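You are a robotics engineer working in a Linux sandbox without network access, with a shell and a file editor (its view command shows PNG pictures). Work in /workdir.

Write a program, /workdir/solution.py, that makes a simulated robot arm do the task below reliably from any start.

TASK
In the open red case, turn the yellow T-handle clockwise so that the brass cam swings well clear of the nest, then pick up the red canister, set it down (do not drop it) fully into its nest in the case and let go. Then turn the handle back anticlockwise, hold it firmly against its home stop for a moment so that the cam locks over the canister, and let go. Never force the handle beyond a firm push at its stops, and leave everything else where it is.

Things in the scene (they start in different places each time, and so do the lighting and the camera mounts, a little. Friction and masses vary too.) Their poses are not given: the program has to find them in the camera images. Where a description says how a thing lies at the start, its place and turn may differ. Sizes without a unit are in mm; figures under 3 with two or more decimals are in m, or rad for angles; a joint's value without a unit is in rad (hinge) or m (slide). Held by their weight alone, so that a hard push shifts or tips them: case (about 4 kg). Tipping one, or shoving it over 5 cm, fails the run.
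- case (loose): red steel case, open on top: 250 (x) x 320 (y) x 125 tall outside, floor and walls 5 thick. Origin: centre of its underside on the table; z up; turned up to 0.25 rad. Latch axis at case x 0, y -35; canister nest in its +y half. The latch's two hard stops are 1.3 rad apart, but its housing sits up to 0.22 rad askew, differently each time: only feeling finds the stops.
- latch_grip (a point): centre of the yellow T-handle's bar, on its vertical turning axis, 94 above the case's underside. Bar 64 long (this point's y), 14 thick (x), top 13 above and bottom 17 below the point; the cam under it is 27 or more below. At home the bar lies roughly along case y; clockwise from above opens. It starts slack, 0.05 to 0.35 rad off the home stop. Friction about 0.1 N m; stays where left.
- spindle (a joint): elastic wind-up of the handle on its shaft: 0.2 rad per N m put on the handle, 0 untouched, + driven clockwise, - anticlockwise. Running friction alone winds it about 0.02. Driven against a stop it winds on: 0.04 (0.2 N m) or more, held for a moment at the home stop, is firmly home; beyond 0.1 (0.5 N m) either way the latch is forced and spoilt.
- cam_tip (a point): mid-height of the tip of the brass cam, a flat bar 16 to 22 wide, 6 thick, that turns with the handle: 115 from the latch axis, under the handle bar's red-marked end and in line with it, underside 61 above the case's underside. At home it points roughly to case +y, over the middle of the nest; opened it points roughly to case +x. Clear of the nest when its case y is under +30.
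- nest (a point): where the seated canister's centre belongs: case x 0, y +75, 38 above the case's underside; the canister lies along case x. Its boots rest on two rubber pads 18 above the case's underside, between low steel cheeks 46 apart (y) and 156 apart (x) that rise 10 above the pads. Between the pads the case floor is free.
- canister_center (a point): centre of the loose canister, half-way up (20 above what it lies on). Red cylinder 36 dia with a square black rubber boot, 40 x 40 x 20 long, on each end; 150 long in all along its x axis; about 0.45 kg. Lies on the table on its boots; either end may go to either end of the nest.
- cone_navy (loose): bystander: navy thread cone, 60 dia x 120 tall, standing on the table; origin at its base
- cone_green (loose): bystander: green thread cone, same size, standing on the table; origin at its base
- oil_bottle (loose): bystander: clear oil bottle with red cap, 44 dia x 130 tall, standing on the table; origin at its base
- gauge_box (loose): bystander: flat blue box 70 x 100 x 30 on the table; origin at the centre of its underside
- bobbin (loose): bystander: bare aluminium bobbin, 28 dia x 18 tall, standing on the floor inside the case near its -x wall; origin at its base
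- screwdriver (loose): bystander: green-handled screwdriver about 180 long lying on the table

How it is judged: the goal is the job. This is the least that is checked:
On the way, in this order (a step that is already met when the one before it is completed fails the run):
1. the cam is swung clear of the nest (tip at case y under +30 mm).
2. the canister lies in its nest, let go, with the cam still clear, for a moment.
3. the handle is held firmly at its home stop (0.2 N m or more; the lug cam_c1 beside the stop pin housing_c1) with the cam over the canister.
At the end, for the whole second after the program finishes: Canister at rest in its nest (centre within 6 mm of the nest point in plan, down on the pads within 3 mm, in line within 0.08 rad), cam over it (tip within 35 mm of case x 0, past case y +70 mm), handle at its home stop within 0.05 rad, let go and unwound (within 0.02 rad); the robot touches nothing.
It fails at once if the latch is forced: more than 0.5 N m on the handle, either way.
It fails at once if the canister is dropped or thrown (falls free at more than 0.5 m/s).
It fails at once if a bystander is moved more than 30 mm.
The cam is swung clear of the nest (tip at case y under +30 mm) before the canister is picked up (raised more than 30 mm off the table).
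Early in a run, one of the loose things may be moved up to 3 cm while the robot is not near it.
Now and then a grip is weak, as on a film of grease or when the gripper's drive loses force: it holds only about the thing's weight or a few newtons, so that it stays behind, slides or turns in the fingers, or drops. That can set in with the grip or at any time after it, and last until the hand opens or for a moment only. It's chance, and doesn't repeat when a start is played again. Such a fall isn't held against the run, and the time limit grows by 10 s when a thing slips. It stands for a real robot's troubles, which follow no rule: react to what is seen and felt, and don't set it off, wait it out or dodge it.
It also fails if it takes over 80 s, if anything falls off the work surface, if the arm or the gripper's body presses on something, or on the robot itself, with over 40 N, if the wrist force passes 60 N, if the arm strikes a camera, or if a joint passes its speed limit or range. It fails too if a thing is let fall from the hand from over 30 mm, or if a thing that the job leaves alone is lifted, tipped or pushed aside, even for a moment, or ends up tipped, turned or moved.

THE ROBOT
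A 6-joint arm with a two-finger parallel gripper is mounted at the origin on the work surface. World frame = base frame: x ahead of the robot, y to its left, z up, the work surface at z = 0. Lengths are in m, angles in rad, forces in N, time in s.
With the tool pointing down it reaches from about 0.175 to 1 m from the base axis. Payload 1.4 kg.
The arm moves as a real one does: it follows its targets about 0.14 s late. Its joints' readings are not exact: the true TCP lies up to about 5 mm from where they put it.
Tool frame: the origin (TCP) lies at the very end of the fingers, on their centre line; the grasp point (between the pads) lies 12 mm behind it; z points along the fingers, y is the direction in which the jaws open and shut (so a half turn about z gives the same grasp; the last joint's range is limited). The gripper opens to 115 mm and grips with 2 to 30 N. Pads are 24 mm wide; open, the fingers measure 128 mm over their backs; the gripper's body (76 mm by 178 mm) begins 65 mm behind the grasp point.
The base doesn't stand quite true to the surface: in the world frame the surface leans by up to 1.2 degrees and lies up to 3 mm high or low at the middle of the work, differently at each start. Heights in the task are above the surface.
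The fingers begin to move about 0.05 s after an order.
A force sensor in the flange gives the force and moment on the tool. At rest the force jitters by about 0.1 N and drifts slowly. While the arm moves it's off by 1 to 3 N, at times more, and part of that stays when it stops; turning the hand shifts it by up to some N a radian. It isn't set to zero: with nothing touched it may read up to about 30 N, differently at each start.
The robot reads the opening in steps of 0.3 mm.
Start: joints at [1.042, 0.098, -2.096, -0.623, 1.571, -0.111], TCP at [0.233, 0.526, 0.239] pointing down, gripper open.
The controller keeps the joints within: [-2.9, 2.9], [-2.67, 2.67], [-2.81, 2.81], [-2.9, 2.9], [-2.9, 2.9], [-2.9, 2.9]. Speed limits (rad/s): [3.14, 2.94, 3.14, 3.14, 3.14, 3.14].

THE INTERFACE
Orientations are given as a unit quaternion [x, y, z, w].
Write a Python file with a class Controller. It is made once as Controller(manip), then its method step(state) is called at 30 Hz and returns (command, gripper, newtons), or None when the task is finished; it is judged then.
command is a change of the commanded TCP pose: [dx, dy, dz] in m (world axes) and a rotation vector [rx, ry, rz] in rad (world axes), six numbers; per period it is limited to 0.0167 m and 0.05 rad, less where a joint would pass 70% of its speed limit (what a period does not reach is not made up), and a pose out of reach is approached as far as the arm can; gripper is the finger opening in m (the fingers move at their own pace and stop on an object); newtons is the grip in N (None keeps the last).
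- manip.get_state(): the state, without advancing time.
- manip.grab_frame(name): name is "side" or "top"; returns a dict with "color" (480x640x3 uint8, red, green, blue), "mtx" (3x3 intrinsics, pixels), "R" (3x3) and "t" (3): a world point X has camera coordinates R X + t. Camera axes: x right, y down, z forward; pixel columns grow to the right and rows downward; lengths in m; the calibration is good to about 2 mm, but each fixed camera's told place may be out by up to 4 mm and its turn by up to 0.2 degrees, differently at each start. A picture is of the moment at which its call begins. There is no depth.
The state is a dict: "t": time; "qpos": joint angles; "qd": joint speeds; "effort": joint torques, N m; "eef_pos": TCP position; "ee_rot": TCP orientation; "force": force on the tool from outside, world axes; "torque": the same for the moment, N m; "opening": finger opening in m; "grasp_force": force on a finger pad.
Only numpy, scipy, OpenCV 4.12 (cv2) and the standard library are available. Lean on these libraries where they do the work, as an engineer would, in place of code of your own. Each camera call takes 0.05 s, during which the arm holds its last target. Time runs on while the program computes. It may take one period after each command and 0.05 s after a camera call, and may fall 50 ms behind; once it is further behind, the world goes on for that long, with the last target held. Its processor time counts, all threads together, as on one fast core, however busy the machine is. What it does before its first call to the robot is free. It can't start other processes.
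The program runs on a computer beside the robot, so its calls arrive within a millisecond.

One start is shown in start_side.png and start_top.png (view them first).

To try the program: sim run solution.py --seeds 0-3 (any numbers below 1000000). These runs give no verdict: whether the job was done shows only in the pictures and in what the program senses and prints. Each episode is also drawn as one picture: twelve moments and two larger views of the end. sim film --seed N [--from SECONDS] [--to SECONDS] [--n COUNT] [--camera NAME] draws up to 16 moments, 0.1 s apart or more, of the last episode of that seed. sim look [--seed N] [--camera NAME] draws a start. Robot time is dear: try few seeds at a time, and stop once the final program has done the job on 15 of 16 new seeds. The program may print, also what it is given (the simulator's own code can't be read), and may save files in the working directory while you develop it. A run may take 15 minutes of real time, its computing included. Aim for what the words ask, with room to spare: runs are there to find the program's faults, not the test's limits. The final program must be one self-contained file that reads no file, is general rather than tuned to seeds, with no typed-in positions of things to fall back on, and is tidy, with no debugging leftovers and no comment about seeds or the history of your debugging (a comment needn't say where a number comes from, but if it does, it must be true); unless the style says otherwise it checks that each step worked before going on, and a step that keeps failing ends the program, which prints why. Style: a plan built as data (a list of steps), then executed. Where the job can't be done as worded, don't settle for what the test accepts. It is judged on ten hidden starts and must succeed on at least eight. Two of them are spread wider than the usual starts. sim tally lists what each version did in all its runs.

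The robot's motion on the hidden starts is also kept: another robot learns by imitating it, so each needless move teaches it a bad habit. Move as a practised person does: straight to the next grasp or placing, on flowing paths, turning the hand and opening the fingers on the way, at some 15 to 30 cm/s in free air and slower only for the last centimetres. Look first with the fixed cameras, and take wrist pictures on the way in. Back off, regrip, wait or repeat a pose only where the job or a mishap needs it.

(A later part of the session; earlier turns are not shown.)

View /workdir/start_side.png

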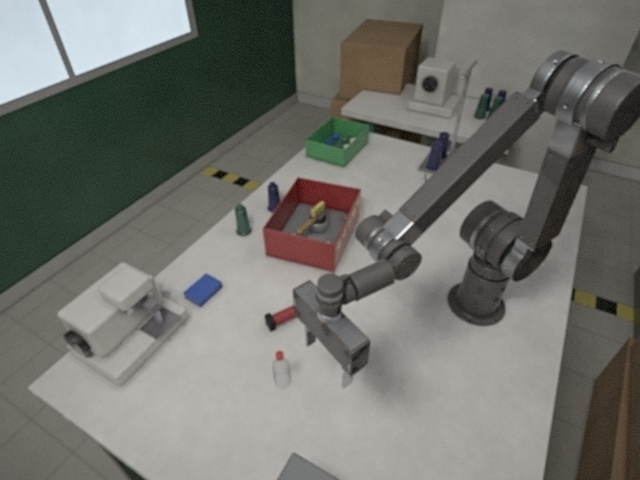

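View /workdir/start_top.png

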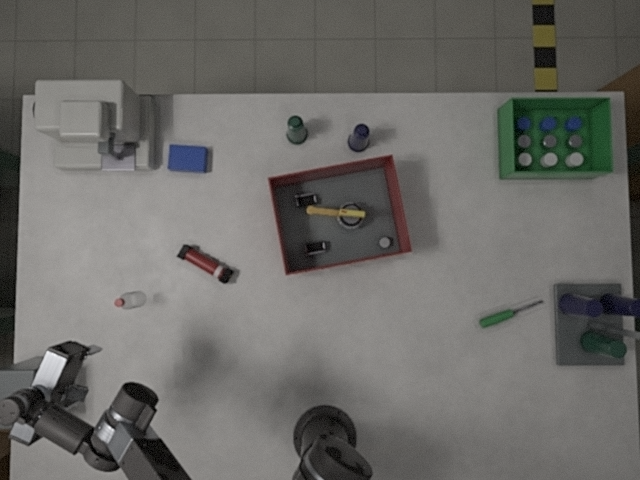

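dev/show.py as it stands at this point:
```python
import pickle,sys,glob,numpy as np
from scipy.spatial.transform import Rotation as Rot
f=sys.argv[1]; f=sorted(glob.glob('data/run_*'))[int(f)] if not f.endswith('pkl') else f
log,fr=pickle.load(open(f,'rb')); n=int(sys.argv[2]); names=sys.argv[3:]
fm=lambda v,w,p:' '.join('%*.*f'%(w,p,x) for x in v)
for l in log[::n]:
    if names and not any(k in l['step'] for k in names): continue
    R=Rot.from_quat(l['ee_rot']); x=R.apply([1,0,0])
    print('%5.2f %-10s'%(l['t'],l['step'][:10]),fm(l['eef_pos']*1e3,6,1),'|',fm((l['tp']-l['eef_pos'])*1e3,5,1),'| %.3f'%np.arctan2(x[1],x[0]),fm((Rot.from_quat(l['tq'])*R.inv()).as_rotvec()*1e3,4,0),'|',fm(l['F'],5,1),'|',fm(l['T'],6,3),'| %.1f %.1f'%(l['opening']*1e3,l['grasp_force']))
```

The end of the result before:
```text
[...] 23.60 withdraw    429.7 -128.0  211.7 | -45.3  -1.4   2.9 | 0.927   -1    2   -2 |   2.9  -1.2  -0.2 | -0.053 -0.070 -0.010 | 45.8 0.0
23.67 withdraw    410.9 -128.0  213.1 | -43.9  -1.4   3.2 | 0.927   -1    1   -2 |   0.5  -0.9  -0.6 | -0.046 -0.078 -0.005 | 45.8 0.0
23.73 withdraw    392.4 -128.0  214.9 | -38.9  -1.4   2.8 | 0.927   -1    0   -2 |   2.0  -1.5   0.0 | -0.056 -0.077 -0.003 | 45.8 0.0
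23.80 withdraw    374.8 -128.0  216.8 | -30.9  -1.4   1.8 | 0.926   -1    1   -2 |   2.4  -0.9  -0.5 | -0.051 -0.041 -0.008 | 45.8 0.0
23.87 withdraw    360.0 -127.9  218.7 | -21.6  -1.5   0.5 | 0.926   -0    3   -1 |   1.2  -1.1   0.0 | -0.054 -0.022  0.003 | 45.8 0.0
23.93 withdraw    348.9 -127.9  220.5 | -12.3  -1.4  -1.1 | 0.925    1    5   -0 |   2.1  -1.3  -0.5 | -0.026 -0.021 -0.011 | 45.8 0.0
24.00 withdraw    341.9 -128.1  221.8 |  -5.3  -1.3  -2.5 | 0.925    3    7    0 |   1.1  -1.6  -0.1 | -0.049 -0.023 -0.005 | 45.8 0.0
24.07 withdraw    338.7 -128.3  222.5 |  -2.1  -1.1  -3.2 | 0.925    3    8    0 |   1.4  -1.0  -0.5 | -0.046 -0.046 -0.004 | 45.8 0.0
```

```bash
cd /workdir; python3 dev/show.py -1 1 | awk '($1>8.7&&$1<10.9)||($1>13&&$1<15.8)'
```

View /workdir/pics/film_14_0.png

```text
 8.73 reach_cani  548.0  342.4  200.9 |  -0.6  39.2 -19.7 | 0.011    6    5    3 |   1.2   1.1   1.5 | -0.044 -0.012 -0.011 | 64.0 0.0
 8.77 reach_cani  548.5  351.6  199.7 |  -1.0  35.4 -25.2 | 0.012    4    6    3 |   1.2   0.8   1.0 | -0.036 -0.004  0.004 | 64.0 0.0
 8.80 reach_cani  548.9  360.4  197.6 |  -1.4  31.0 -31.0 | 0.013    3    8    2 |   0.7   1.3   1.0 | -0.020 -0.010 -0.010 | 64.0 0.0
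 8.83 reach_cani  549.3  368.6  194.5 |  -1.7  26.0 -36.6 | 0.014    2    9    2 |  -0.1   1.3   1.0 | -0.006 -0.013 -0.006 | 64.0 0.0
 8.87 reach_cani  549.6  376.0  190.1 |  -2.0  20.8 -41.3 | 0.015    1   10    1 |  -0.5   1.4   0.7 |  0.007 -0.002 -0.006 | 64.0 0.0
 8.90 reach_cani  549.9  382.4  184.6 |  -2.3  15.5 -45.0 | 0.016   -0   10    0 |   0.1   0.6   1.4 |  0.005 -0.013 -0.009 | 64.0 0.0
 8.93 reach_cani  550.0  387.8  177.8 |  -2.4  10.5 -47.6 | 0.017   -1   10   -0 |  -1.4   1.5   1.9 | -0.000  0.003 -0.005 | 64.0 0.0
 8.97 reach_cani  550.0  392.1  169.9 |  -2.4   6.2 -49.0 | 0.018   -1   10   -1 |  -0.3   0.6   2.5 |  0.015 -0.020  0.001 | 64.0 0.0
 9.00 reach_cani  549.9  395.2  161.1 |  -2.3   3.1 -49.5 | 0.018   -2    9   -1 |  -0.2   0.8   2.1 |  0.011 -0.002  0.004 | 64.0 0.0
 9.03 reach_cani  549.8  397.4  151.8 |  -2.2   1.0 -49.6 | 0.018   -2    8   -1 |   0.2   0.7   2.7 | -0.003 -0.012 -0.007 | 64.0 0.0
 9.07 reach_cani  549.7  398.6  142.3 |  -2.1  -0.3 -49.4 | 0.018   -2    7   -2 |  -0.4   0.7   1.5 | -0.018 -0.018 -0.012 | 64.0 0.0
 9.10 reach_cani  549.6  399.3  132.6 |  -2.0  -0.9 -49.0 | 0.018   -2    7   -1 |  -0.3   1.1   0.9 | -0.032 -0.019 -0.012 | 64.0 0.0
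 9.13 reach_cani  549.5  399.5  122.9 |  -1.9  -1.1 -48.7 | 0.018   -1    6   -1 |   0.4   0.9   1.5 | -0.041 -0.008 -0.005 | 64.0 0.0
 9.17 reach_cani  549.3  399.4  113.3 |  -1.7  -1.1 -48.4 | 0.018   -1    5   -1 |   0.4   0.8   0.8 | -0.041 -0.015 -0.006 | 64.0 0.0
 9.20 reach_cani  549.2  399.4  103.8 |  -1.6  -1.0 -48.1 | 0.017   -1    5   -1 |   0.3   0.5   0.5 | -0.031 -0.010 -0.001 | 64.0 0.0
 9.23 reach_cani  549.1  399.4   94.4 |  -1.5  -1.0 -46.9 | 0.017   -1    4   -0 |  -0.0   1.2   0.5 | -0.060 -0.013 -0.010 | 64.0 0.0
 9.27 reach_cani  549.1  399.3   85.1 |  -1.5  -1.0 -44.8 | 0.017   -1    4   -0 |   0.8   1.0   1.2 | -0.033 -0.002 -0.011 | 64.0 0.0
 9.30 reach_cani  549.1  399.4   75.8 |  -1.5  -1.0 -41.8 | 0.017   -1    4   -0 |   0.0   0.8   0.5 | -0.037 -0.025 -0.008 | 64.0 0.0
 9.33 reach_cani  548.9  399.3   66.6 |  -1.3  -0.9 -37.7 | 0.017   -1    4   -0 |   0.9   1.0   0.4 | -0.039 -0.025 -0.005 | 64.0 0.0
 9.37 reach_cani  548.6  399.1   57.4 |  -0.9  -0.7 -32.8 | 0.017    0    3   -0 |   0.2   1.1   0.6 | -0.041 -0.013 -0.012 | 64.0 0.0
 9.40 reach_cani  548.1  398.8   48.9 |  -0.5  -0.4 -27.5 | 0.017    1    1   -0 |  -0.6   0.7   1.2 | -0.050 -0.011 -0.002 | 64.0 0.0
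 9.43 reach_cani  547.6  398.6   41.1 |  -0.0  -0.2 -22.0 | 0.017    2   -0   -0 |   0.2   1.6   1.0 | -0.040 -0.002 -0.005 | 64.0 0.0
 9.47 reach_cani  547.3  398.4   34.4 |   0.3   0.0 -16.5 | 0.017    2   -2   -0 |   0.6   0.5   0.3 | -0.047 -0.028 -0.016 | 64.0 0.0
 9.50 reach_cani  547.0  398.2   28.8 |   0.6   0.1 -10.9 | 0.017    3   -3   -0 |  -0.2   1.2   0.2 | -0.050 -0.014  0.003 | 64.0 0.0
 9.53 reach_cani  546.9  398.2   24.3 |   0.7   0.2  -7.1 | 0.017    3   -3   -0 |   0.6   1.0  -0.1 | -0.056 -0.026 -0.011 | 64.0 0.0
 9.57 reach_cani  546.9  398.2   21.2 |   0.7   0.2  -4.7 | 0.017    3   -3   -0 |   0.2   0.9   0.4 | -0.045 -0.016  0.001 | 64.0 0.0
 9.60 reach_cani  547.0  398.2   19.2 |   0.6   0.2  -3.3 | 0.017    3   -3    0 |   0.5   0.6   0.9 | -0.059 -0.010  0.003 | 64.0 0.0
 9.63 reach_cani  547.2  398.4   18.3 |   0.4  -0.0  -3.1 | 0.017    2   -2    0 |   0.4   1.0   0.5 | -0.048 -0.009  0.002 | 64.0 0.0
 9.67 reach_cani  547.7  398.6   18.2 |  -0.1  -0.3  -3.7 | 0.017    1   -0    0 |  -0.2   0.4   1.0 | -0.050 -0.001 -0.008 | 64.0 0.0
 9.70 reach_cani  548.2  398.9   18.5 |  -0.6  -0.5  -4.6 | 0.017    0    2    0 |   0.1   0.7   0.8 | -0.065 -0.014  0.003 | 64.0 0.0
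 9.73 reach_cani  548.7  399.2   18.9 |  -1.1  -0.8  -5.7 | 0.017   -1    4    0 |   0.1   0.8   0.7 | -0.060 -0.017 -0.011 | 64.0 0.0
 9.77 reach_cani  549.0  399.4   19.0 |  -1.4  -1.0  -6.5 | 0.017   -1    5    0 |  -0.3   0.9   1.1 | -0.054 -0.001 -0.007 | 64.0 0.0
 9.80 reach_cani  549.3  399.5   19.0 |  -1.7  -1.1  -7.1 | 0.016   -2    6    0 |   0.0   0.9   0.9 | -0.056 -0.012 -0.007 | 64.0 0.0
 9.83 reach_cani  549.4  399.6   18.5 |  -1.8  -1.2  -7.3 | 0.016   -2    6    0 |   0.1   0.8   1.3 | -0.052 -0.015 -0.006 | 64.0 0.0
 9.87 reach_cani  549.4  399.5   17.8 |  -1.8  -1.2  -7.3 | 0.016   -2    6    0 |  -0.1   0.9   0.8 | -0.050 -0.000 -0.004 | 64.0 0.0
 9.90 reach_cani  549.2  399.5   16.8 |  -1.6  -1.1  -7.0 | 0.016   -2    6    0 |  -0.3   1.1   1.1 | -0.051 -0.014 -0.002 | 64.0 0.0
 9.93 reach_cani  549.0  399.4   15.7 |  -1.4  -1.0  -6.5 | 0.016   -2    5    0 |  -0.3   1.1   1.0 | -0.046 -0.012 -0.014 | 64.0 0.0
 9.97 reach_cani  548.8  399.2   14.5 |  -1.2  -0.9  -6.0 | 0.016   -1    4    0 |  -0.6   0.8   0.6 | -0.053 -0.008 -0.005 | 64.0 0.0
10.00 reach_cani  548.6  399.1   13.4 |  -1.0  -0.8  -5.5 | 0.016   -1    4    0 |   0.1   1.1   0.7 | -0.051 -0.002 -0.001 | 64.0 0.0
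10.03 reach_cani  548.4  399.0   12.3 |  -0.8  -0.7  -5.1 | 0.016   -0    3    0 |   0.1   1.7   0.4 | -0.042  0.002 -0.007 | 64.0 0.0
10.07 reach_cani  548.3  399.0   11.3 |  -0.7  -0.6  -4.8 | 0.016   -0    3    0 |   0.3   1.2   0.9 | -0.040 -0.013 -0.011 | 64.0 0.0
10.10 reach_cani  548.4  399.0   10.5 |  -0.8  -0.6   0.0 | 0.016   -0    3    1 |  -6.0  -2.1  15.3 | -0.899  1.255 -0.096 | 64.0 7.4
10.13 reach_cani  548.5  399.1   10.4 |  -0.9  -0.7   1.7 | 0.014   -1    4    3 | -22.0 -11.3  37.1 | -2.957  4.384 -0.313 | 64.0 18.3
10.17 reach_cani  548.6  399.1   10.3 |  -0.9  -0.7   1.7 | 0.013   -0    5    3 | -24.5 -12.8  38.7 | -3.300  4.727 -0.340 | 64.0 18.9
10.20 reach_cani  548.5  399.1   10.5 |  -0.9  -0.7   1.6 | 0.014   -0    5    3 | -13.4  -7.8  21.5 | -2.078  2.627 -0.193 | 64.0 10.4
10.23 reach_cani  548.3  399.0   10.8 |  -0.7  -0.7   1.3 | 0.016    0    4    1 |  -0.8  -0.4   2.4 | -0.353  0.160 -0.009 | 64.0 0.9
10.27 reach_cani  548.2  399.2   11.2 |  -0.6  -0.8   0.8 | 0.016   -0    3    1 |  -0.0   1.2   0.7 | -0.037  0.002 -0.005 | 64.0 0.0
10.30 grip_canis  548.3  399.2   11.7 |  -0.6  -0.8   0.3 | 0.016   -0    3    1 |   8.0   4.5 -11.9 |  1.117 -1.513  0.098 | 64.0 0.0
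10.33 grip_canis  548.3  399.3   12.1 |  -0.7  -0.8  -0.1 | 0.016   -0    3    1 |   8.1   4.8 -12.2 |  1.114 -1.525  0.106 | 64.0 0.0
10.37 grip_canis  548.3  399.3   12.4 |  -0.7  -0.8  -0.3 | 0.016   -0    3    1 |   7.6   4.8 -12.0 |  1.120 -1.498  0.111 | 63.4 0.0
10.40 grip_canis  548.3  399.3   12.5 |  -0.7  -0.8  -0.5 | 0.016   -0    3    1 |   7.8   5.0 -12.1 |  1.128 -1.519  0.096 | 60.7 0.0
10.43 grip_canis  548.3  399.2   12.5 |  -0.7  -0.7  -0.5 | 0.016   -0    2    1 |   7.9   4.7 -12.3 |  1.115 -1.513  0.109 | 56.6 0.0
10.47 grip_canis  548.3  399.2   12.5 |  -0.7  -0.6  -0.5 | 0.016   -0    2    1 |   8.1   5.2 -12.0 |  1.129 -1.507  0.112 | 51.9 0.0
10.50 grip_canis  548.3  399.0   12.4 |  -0.7  -0.4  -0.3 | 0.016    1    2    1 |   9.4   0.1 -13.8 |  0.377 -1.711  0.092 | 46.8 1.7
10.53 grip_canis  548.1  398.9   12.2 |  -0.5  -0.3  -0.2 | 0.016    1    2    1 |   8.0   3.6 -13.7 |  0.897 -1.529  0.099 | 41.8 0.6
10.57 grip_canis  548.0  398.9   12.1 |  -0.4  -0.2  -0.1 | 0.016    1    1    1 |   8.3   2.7 -13.7 |  0.828 -1.598  0.103 | 36.4 0.7
10.60 grip_canis  547.8  399.1   12.1 |  -0.2  -0.4  -0.0 | 0.016    1    0    0 |   8.2   5.5 -14.5 |  1.221 -1.536  0.101 | 35.4 30.0
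10.63 grip_canis  547.8  399.1   12.1 |  -0.2  -0.4  -0.1 | 0.016    1    0    0 |   8.3   5.0 -14.5 |  1.123 -1.598  0.089 | 35.4 30.0
10.67 grip_canis  547.8  399.1   12.1 |  -0.2  -0.4  -0.1 | 0.016    1    1    0 |   8.4   5.1 -14.6 |  1.112 -1.607  0.077 | 35.4 30.0
10.70 carry       547.8  399.1   12.1 |  -0.2  -0.4   0.6 | 0.016    1    1    0 |   8.6   5.2 -15.1 |  1.130 -1.622  0.079 | 35.4 30.0
10.73 carry       547.8  399.1   12.1 |  -0.2  -0.3   2.0 | 0.016    1    0    0 |   8.2   5.1 -15.7 |  1.117 -1.600  0.086 | 35.4 30.0
10.77 carry       547.7  399.1   12.1 |  -0.1  -0.3   4.5 | 0.016    1    0    0 |   8.1   5.2 -15.4 |  1.088 -1.590  0.086 | 35.4 30.0
10.80 carry       547.6  399.0   12.2 |   0.0  -0.3   8.0 | 0.016    1   -0    0 |   7.8   5.0 -16.3 |  1.050 -1.547  0.101 | 35.4 30.0
10.83 carry       547.3  399.0   12.3 |   0.3  -0.2  12.4 | 0.017    1   -1    0 |   7.8   4.9 -16.7 |  1.054 -1.524  0.105 | 35.4 30.0
10.87 carry       547.0  398.8   12.9 |   0.6  -0.1  17.3 | 0.017    2   -2    0 |   7.6   4.9 -17.1 |  1.037 -1.520  0.103 | 35.4 30.0
13.03 carry       566.8   -3.6  187.2 |  -1.3 -19.2 -45.1 | -0.234    3   13   -7 |   9.0   2.5 -14.3 |  0.590 -1.722  0.117 | 35.4 30.0
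13.07 carry       567.2   -9.2  180.9 |  -1.7 -14.2 -48.1 | -0.237    4   14   -4 |   9.3   3.2 -14.5 |  0.578 -1.724  0.118 | 35.4 30.0
13.10 carry       567.5  -13.7  173.5 |  -2.0  -9.7 -50.0 | -0.239    4   14   -2 |   9.1   3.3 -15.3 |  0.560 -1.727  0.122 | 35.4 30.0
13.13 carry       567.6  -17.2  165.0 |  -2.1  -6.3 -50.9 | -0.241    4   13   -1 |   8.8   2.3 -14.5 |  0.547 -1.732  0.115 | 35.4 30.0
13.17 carry       567.5  -19.6  155.8 |  -2.0  -3.9 -51.0 | -0.242    3   12    0 |   8.1   2.5 -14.7 |  0.556 -1.711  0.125 | 35.4 30.0
13.20 carry       567.2  -21.1  146.2 |  -1.8  -2.4 -50.7 | -0.242    3   10    1 |   8.5   2.7 -15.2 |  0.576 -1.720  0.109 | 35.4 30.0
13.23 carry       566.9  -21.9  136.3 |  -1.4  -1.6 -50.1 | -0.242    3    8    1 |   8.7   3.2 -16.2 |  0.597 -1.717  0.116 | 35.4 30.0
13.27 carry       566.6  -22.2  126.4 |  -1.1  -1.2 -49.3 | -0.242    2    7    1 |   7.9   3.8 -16.2 |  0.608 -1.713  0.115 | 35.4 30.0
13.30 carry       566.4  -22.3  116.6 |  -0.9  -1.2 -47.7 | -0.241    2    6    0 |   9.3   3.2 -16.7 |  0.634 -1.709  0.126 | 35.4 30.0
13.33 carry       566.3  -22.3  106.9 |  -0.8  -1.2 -45.3 | -0.241    2    5   -0 |   8.6   3.6 -16.2 |  0.659 -1.699  0.126 | 35.4 30.0
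13.37 carry       566.1  -22.2   97.4 |  -0.7  -1.2 -41.9 | -0.241    2    4   -0 |   8.8   3.8 -16.6 |  0.636 -1.727  0.110 | 35.4 30.0
13.40 carry       566.1  -22.2   88.1 |  -0.6  -1.2 -37.8 | -0.241    1    4   -1 |   8.7   3.6 -16.4 |  0.648 -1.704  0.131 | 35.4 30.0
13.43 carry       565.8  -22.2   79.2 |  -0.3  -1.3 -33.0 | -0.241    1    2   -1 |   8.1   3.8 -15.8 |  0.636 -1.719  0.115 | 35.4 30.0
13.47 carry       565.5  -22.1   70.8 |  -0.0  -1.3 -27.8 | -0.241    1    1   -1 |   8.0   3.7 -16.3 |  0.643 -1.726  0.107 | 35.4 30.0
13.50 carry       565.2  -22.0   63.3 |   0.3  -1.4 -22.5 | -0.241    1   -1   -1 |   8.5   3.8 -17.0 |  0.642 -1.736  0.106 | 35.4 30.0
13.53 carry       564.7  -21.9   56.6 |   0.8  -1.5 -17.0 | -0.241    0   -2   -1 |   8.6   4.4 -17.8 |  0.642 -1.740  0.099 | 35.4 30.0
13.57 carry       564.2  -21.9   51.0 |   1.3  -1.6 -11.4 | -0.241   -0   -4   -1 |   8.1   3.6 -17.3 |  0.630 -1.716  0.103 | 35.4 30.0
13.60 set_down    563.8  -21.8   46.4 |   1.7  -1.7  -7.5 | -0.241   -0   -5   -1 |   8.4   3.5 -17.6 |  0.637 -1.733  0.108 | 35.4 30.0
13.63 set_down    563.5  -21.7   43.1 |   2.0  -1.7  -4.8 | -0.240   -0   -6   -1 |   8.1   3.2 -17.8 |  0.632 -1.705  0.107 | 35.4 30.0
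13.67 set_down    563.4  -21.7   41.0 |   2.1  -1.8  -3.3 | -0.241   -0   -6   -1 |   8.5   3.7 -17.2 |  0.644 -1.696  0.111 | 35.4 30.0
13.70 set_down    563.7  -21.7   40.0 |   1.7  -1.7  -3.1 | -0.240   -0   -5   -1 |   8.4   3.5 -17.0 |  0.638 -1.698  0.113 | 35.4 30.0
13.73 set_down    564.4  -21.8   39.9 |   1.1  -1.6  -3.6 | -0.240    0   -2   -1 |   8.6   3.7 -16.4 |  0.656 -1.714  0.103 | 35.4 30.0
13.77 set_down    565.2  -22.0   40.2 |   0.3  -1.5  -4.6 | -0.240    1    1   -1 |   8.4   3.6 -16.0 |  0.658 -1.726  0.104 | 35.4 30.0
13.80 set_down    566.1  -22.2   40.6 |  -0.6  -1.3  -5.7 | -0.240    1    3   -1 |   8.3   3.2 -15.7 |  0.652 -1.726  0.118 | 35.4 30.0
13.83 set_down    566.7  -22.4   40.8 |  -1.3  -1.1  -6.6 | -0.241    2    5   -1 |   8.0   3.3 -15.9 |  0.654 -1.733  0.121 | 35.4 30.0
13.87 set_down    567.2  -22.5   40.8 |  -1.7  -0.9  -7.2 | -0.241    2    7   -1 |   8.1   3.6 -15.5 |  0.658 -1.730  0.125 | 35.4 30.0
13.90 set_down    567.4  -22.6   40.3 |  -1.9  -0.8  -7.4 | -0.241    2    7   -1 |   8.1   3.6 -15.6 |  0.661 -1.724  0.121 | 35.4 30.0
13.93 set_down    567.4  -22.7   39.5 |  -1.9  -0.7  -7.3 | -0.241    2    7   -0 |   8.1   3.5 -15.7 |  0.649 -1.704  0.122 | 35.4 30.0
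13.97 set_down    567.2  -22.7   38.6 |  -1.7  -0.7  -7.0 | -0.241    2    7   -0 |   7.9   3.5 -15.4 |  0.660 -1.707  0.129 | 35.4 30.0
14.00 set_down    566.9  -22.7   37.4 |  -1.4  -0.7  -6.5 | -0.241    2    6   -0 |   8.7   3.9 -15.6 |  0.664 -1.715  0.116 | 35.4 30.0
14.03 set_down    566.7  -22.7   36.2 |  -1.2  -0.7  -6.0 | -0.241    1    5   -0 |   8.4   3.9 -15.9 |  0.658 -1.717  0.114 | 35.4 30.0
14.07 set_down    566.4  -22.7   35.1 |  -0.9  -0.7  -5.5 | -0.241    1    4   -0 |   8.5   3.8 -15.8 |  0.656 -1.709  0.110 | 35.4 30.0
14.10 set_down    566.2  -22.7   34.0 |  -0.7  -0.7  -5.1 | -0.241    1    3    0 |   8.3   3.7 -15.4 |  0.653 -1.713  0.104 | 35.4 30.0
14.13 set_down    566.0  -22.7   33.0 |  -0.5  -0.7  -4.7 | -0.241    1    3    0 |   8.6   3.6 -16.2 |  0.652 -1.719  0.119 | 35.4 30.0
14.17 set_down    565.9  -22.7   32.1 |  -0.4  -0.7  -4.5 | -0.241    1    2    0 |   8.6   3.7 -15.6 |  0.659 -1.720  0.107 | 35.4 30.0
14.20 set_down    565.9  -22.7   31.2 |  -0.4  -0.7  -4.3 | -0.242    1    2    0 |   8.7   3.5 -16.0 |  0.658 -1.714  0.113 | 35.4 30.0
14.23 set_down    565.8  -22.8   30.5 |  -0.4  -0.7  -4.2 | -0.242    1    2    0 |   8.3   3.4 -15.8 |  0.652 -1.706  0.111 | 35.4 30.0
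14.27 set_down    565.9  -22.8   29.8 |  -0.4  -0.7  -4.2 | -0.242    1    2    0 |   8.2   3.1 -15.9 |  0.656 -1.716  0.117 | 35.4 30.0
14.30 set_down    565.9  -22.8   29.1 |  -0.4  -0.7  -4.1 | -0.242    1    2    0 |   8.6   3.6 -15.8 |  0.645 -1.722  0.111 | 35.4 30.0
14.33 set_down    566.0  -22.8   28.4 |  -0.5  -0.7  -4.2 | -0.242    1    2    0 |   8.6   3.4 -15.8 |  0.641 -1.722  0.106 | 35.4 30.0
14.37 set_down    566.0  -22.8   27.7 |  -0.5  -0.6  -4.1 | -0.242    1    2    0 |   8.4   3.5 -15.8 |  0.658 -1.716  0.122 | 35.4 30.0
14.40 set_down    566.0  -22.8   27.1 |  -0.5  -0.6  -4.2 | -0.242    1    2    0 |   9.0   2.9 -16.0 |  0.643 -1.720  0.118 | 35.4 30.0
14.43 set_down    565.9  -22.8   26.4 |  -0.5  -0.7  -4.1 | -0.242    1    2    0 |   8.7   3.0 -16.4 |  0.642 -1.724  0.113 | 35.4 30.0
14.47 set_down    566.1  -22.7   25.9 |  -0.6  -0.8   0.0 | -0.241   -0    3    0 |   6.9   2.1 -11.1 |  1.017 -1.708  0.212 | 35.4 30.0
14.50 set_down    566.7  -22.6   25.7 |  -1.2  -0.9   0.0 | -0.241   -1    5   -0 |   6.0   3.0  -8.0 |  1.317 -1.700  0.319 | 35.4 30.0
14.53 set_down    567.1  -22.6   25.6 |  -1.6  -0.9   0.1 | -0.241   -1    6   -0 |   2.4   3.2  -0.9 |  1.665 -0.850  0.167 | 35.4 30.0
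14.57 set_down    567.1  -22.6   25.6 |  -1.6  -0.9   0.0 | -0.242   -1    6    0 |   3.8   3.7  -4.3 |  1.569 -1.001  0.095 | 35.4 30.0
14.60 set_down    567.0  -22.6   25.7 |  -1.5  -0.8  -0.2 | -0.242   -1    5    0 |   9.1   4.1 -11.6 |  1.181 -1.838  0.034 | 35.4 30.0
14.63 set_down    566.8  -22.8   25.8 |  -1.3  -0.7  -0.6 | -0.242   -0    4    0 |   8.8   3.4 -13.2 |  0.956 -1.835  0.094 | 35.4 30.0
14.67 set_down    566.6  -22.9   26.0 |  -1.1  -0.5  -1.0 | -0.242    0    3    0 |   8.9   3.4 -14.4 |  0.807 -1.789  0.094 | 35.4 30.0
14.70 set_down    566.5  -23.0   26.1 |  -1.0  -0.5  -1.3 | -0.242    1    3    0 |   8.9   3.4 -15.2 |  0.730 -1.766  0.096 | 35.4 30.0
14.73 set_down    566.4  -23.0   26.1 |  -1.0  -0.5  -1.5 | -0.242    1    3    0 |   8.8   3.5 -15.4 |  0.720 -1.748  0.087 | 35.4 30.0
14.77 set_down    566.4  -23.0   26.1 |  -0.9  -0.5  -1.8 | -0.242    1    2    0 |   8.9   3.6 -15.5 |  0.734 -1.771  0.091 | 35.4 30.0
14.80 set_down    566.4  -23.0   26.1 |  -1.0  -0.5  -2.0 | -0.242    1    2    0 |   8.7   3.4 -15.5 |  0.735 -1.777  0.085 | 35.4 30.0
14.83 set_down    566.4  -23.0   26.1 |  -0.9  -0.5  -2.2 | -0.242    1    3    0 |   8.6   3.3 -15.3 |  0.745 -1.786  0.083 | 35.4 30.0
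14.87 set_down    566.4  -23.0   26.0 |  -0.9  -0.5  -2.4 | -0.242    1    3    0 |   8.7   3.5 -14.9 |  0.782 -1.789  0.070 | 35.4 30.0
14.90 set_down    566.5  -23.0   26.0 |  -1.0  -0.5  -2.6 | -0.242    1    3    0 |   8.3   3.2 -14.3 |  0.825 -1.777  0.105 | 35.4 30.0
14.93 set_down    566.6  -23.0   26.0 |  -1.1  -0.5  -2.8 | -0.241    1    3    0 |   8.0   3.3 -13.3 |  0.912 -1.767  0.162 | 35.4 30.0
14.97 set_down    566.7  -23.0   25.9 |  -1.2  -0.5  -2.9 | -0.242    1    4    0 |   7.0   2.9 -11.5 |  1.032 -1.736  0.227 | 35.4 30.0
15.00 set_down    566.8  -22.9   25.8 |  -1.3  -0.5  -2.9 | -0.241    1    5    0 |   6.5   2.5 -10.1 |  1.143 -1.725  0.267 | 35.4 30.0
15.03 set_down    566.9  -22.9   25.7 |  -1.4  -0.6  -2.9 | -0.241    0    5    0 |   4.9   1.9  -6.8 |  1.303 -1.502  0.298 | 35.4 30.0
15.07 set_down    567.0  -22.8   25.6 |  -1.5  -0.6  -2.9 | -0.241    0    6    0 |   2.2   1.8  -3.2 |  1.484 -1.138  0.345 | 35.4 30.0
15.10 set_down    567.0  -22.8   25.5 |  -1.6  -0.6  -2.9 | -0.242    0    6    0 |   0.5   1.7  -0.4 |  1.588 -0.851  0.387 | 35.4 30.0
15.13 set_down    567.0  -22.8   25.4 |  -1.6  -0.6  -2.8 | -0.242    0    6    0 |  -1.0   1.8   1.1 |  1.668 -0.658  0.422 | 35.4 30.0
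15.17 set_down    567.1  -22.8   25.4 |  -1.6  -0.6  -2.8 | -0.242    0    7    0 |  -1.5   1.7   1.8 |  1.705 -0.581  0.425 | 35.4 30.0
15.20 set_down    567.1  -22.8   25.4 |  -1.6  -0.6  -2.8 | -0.242    0    7    0 |  -1.7   1.5   2.1 |  1.725 -0.534  0.416 | 35.4 30.0
15.23 set_down    567.1  -22.8   25.4 |  -1.6  -0.6  -2.8 | -0.242    0    7    0 |  -1.5   1.3   2.2 |  1.731 -0.513  0.420 | 35.4 30.0
15.27 set_down    567.1  -22.8   25.3 |  -1.6  -0.6  -2.8 | -0.242    0    7    0 |  -1.7   1.7   2.6 |  1.736 -0.485  0.421 | 35.4 30.0
15.30 set_down    567.1  -22.8   25.3 |  -1.6  -0.6  -2.8 | -0.242    0    7    0 |  -1.8   1.7   2.5 |  1.735 -0.454  0.407 | 35.4 30.0
15.33 return_to_  567.1  -22.8   25.3 |  -1.6  -0.6  -2.8 | -0.242    0    7    0 |  -1.8   1.8   2.6 |  1.748 -0.449  0.418 | 35.4 30.0
15.37 return_to_  567.1  -22.8   25.3 |  -1.6  -0.6  -2.8 | -0.242    0    7    0 |  -2.1   2.0   2.4 |  1.736 -0.445  0.422 | 35.4 30.0
15.40 return_to_  567.2  -22.8   25.3 |  -1.7  -0.6  -2.8 | -0.242    0    7    0 |   4.6   2.1  -3.5 |  1.432 -1.693  0.323 | 36.1 0.1
15.43 return_to_  567.4  -22.9   25.5 |  -2.0  -0.5  -2.9 | -0.242    0    8    1 |   9.3   2.8  -6.0 |  1.223 -2.025 -0.006 | 39.1 0.0
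15.47 return_to_  567.6  -22.9   25.5 |  -2.2  -0.5  -3.0 | -0.242    0    8    0 |   7.7   2.4  -5.2 |  1.298 -1.907  0.152 | 43.1 0.0
15.50 return_to_  567.8  -23.0   25.6 |  -2.3  -0.5  -2.3 | -0.242    0    9    1 |   7.5   2.3  -4.5 |  1.355 -1.910  0.170 | 47.2 0.0
15.53 return_to_  567.8  -22.9   25.5 |  -2.3  -0.5  -1.0 | -0.242    0    9    0 |   7.3   2.4  -4.4 |  1.356 -1.904  0.174 | 49.5 0.0
15.57 return_to_  567.8  -23.0   25.5 |  -2.3  -0.5   1.5 | -0.242    0    9    0 |   7.7   2.5  -4.7 |  1.335 -1.925  0.143 | 50.9 0.0
15.60 return_to_  567.9  -23.0   25.6 |  -2.4  -0.5   5.0 | -0.242    0    9    0 |   7.7   2.1  -4.6 |  1.333 -1.931  0.141 | 51.6 0.0
15.63 return_to_  567.7  -23.0   25.6 |  -2.3  -0.5   9.5 | -0.242    0    8    1 |   9.9   2.8  -7.3 |  1.148 -2.020 -0.019 | 51.6 0.0
15.67 return_to_  567.3  -23.0   25.8 |  -1.8  -0.4  14.8 | -0.242    1    6    1 |   9.6   3.3 -10.5 |  0.917 -1.864  0.069 | 51.9 0.0
15.70 return_to_  566.3  -23.1   26.3 |  -0.8  -0.4  20.8 | -0.242    1    2    1 |   8.7   3.4 -12.7 |  0.711 -1.748  0.105 | 51.9 0.0
15.73 return_to_  565.3  -22.9   27.7 |   0.2  -0.6  26.9 | -0.242    0   -2    0 |   9.4   3.4 -13.2 |  0.707 -1.753  0.103 | 51.9 0.0
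15.77 return_to_  564.5  -22.7   30.4 |   0.9  -0.7  32.6 | -0.242   -0   -5    1 |   8.7   3.3 -13.7 |  0.709 -1.734  0.097 | 51.9 0.0
```

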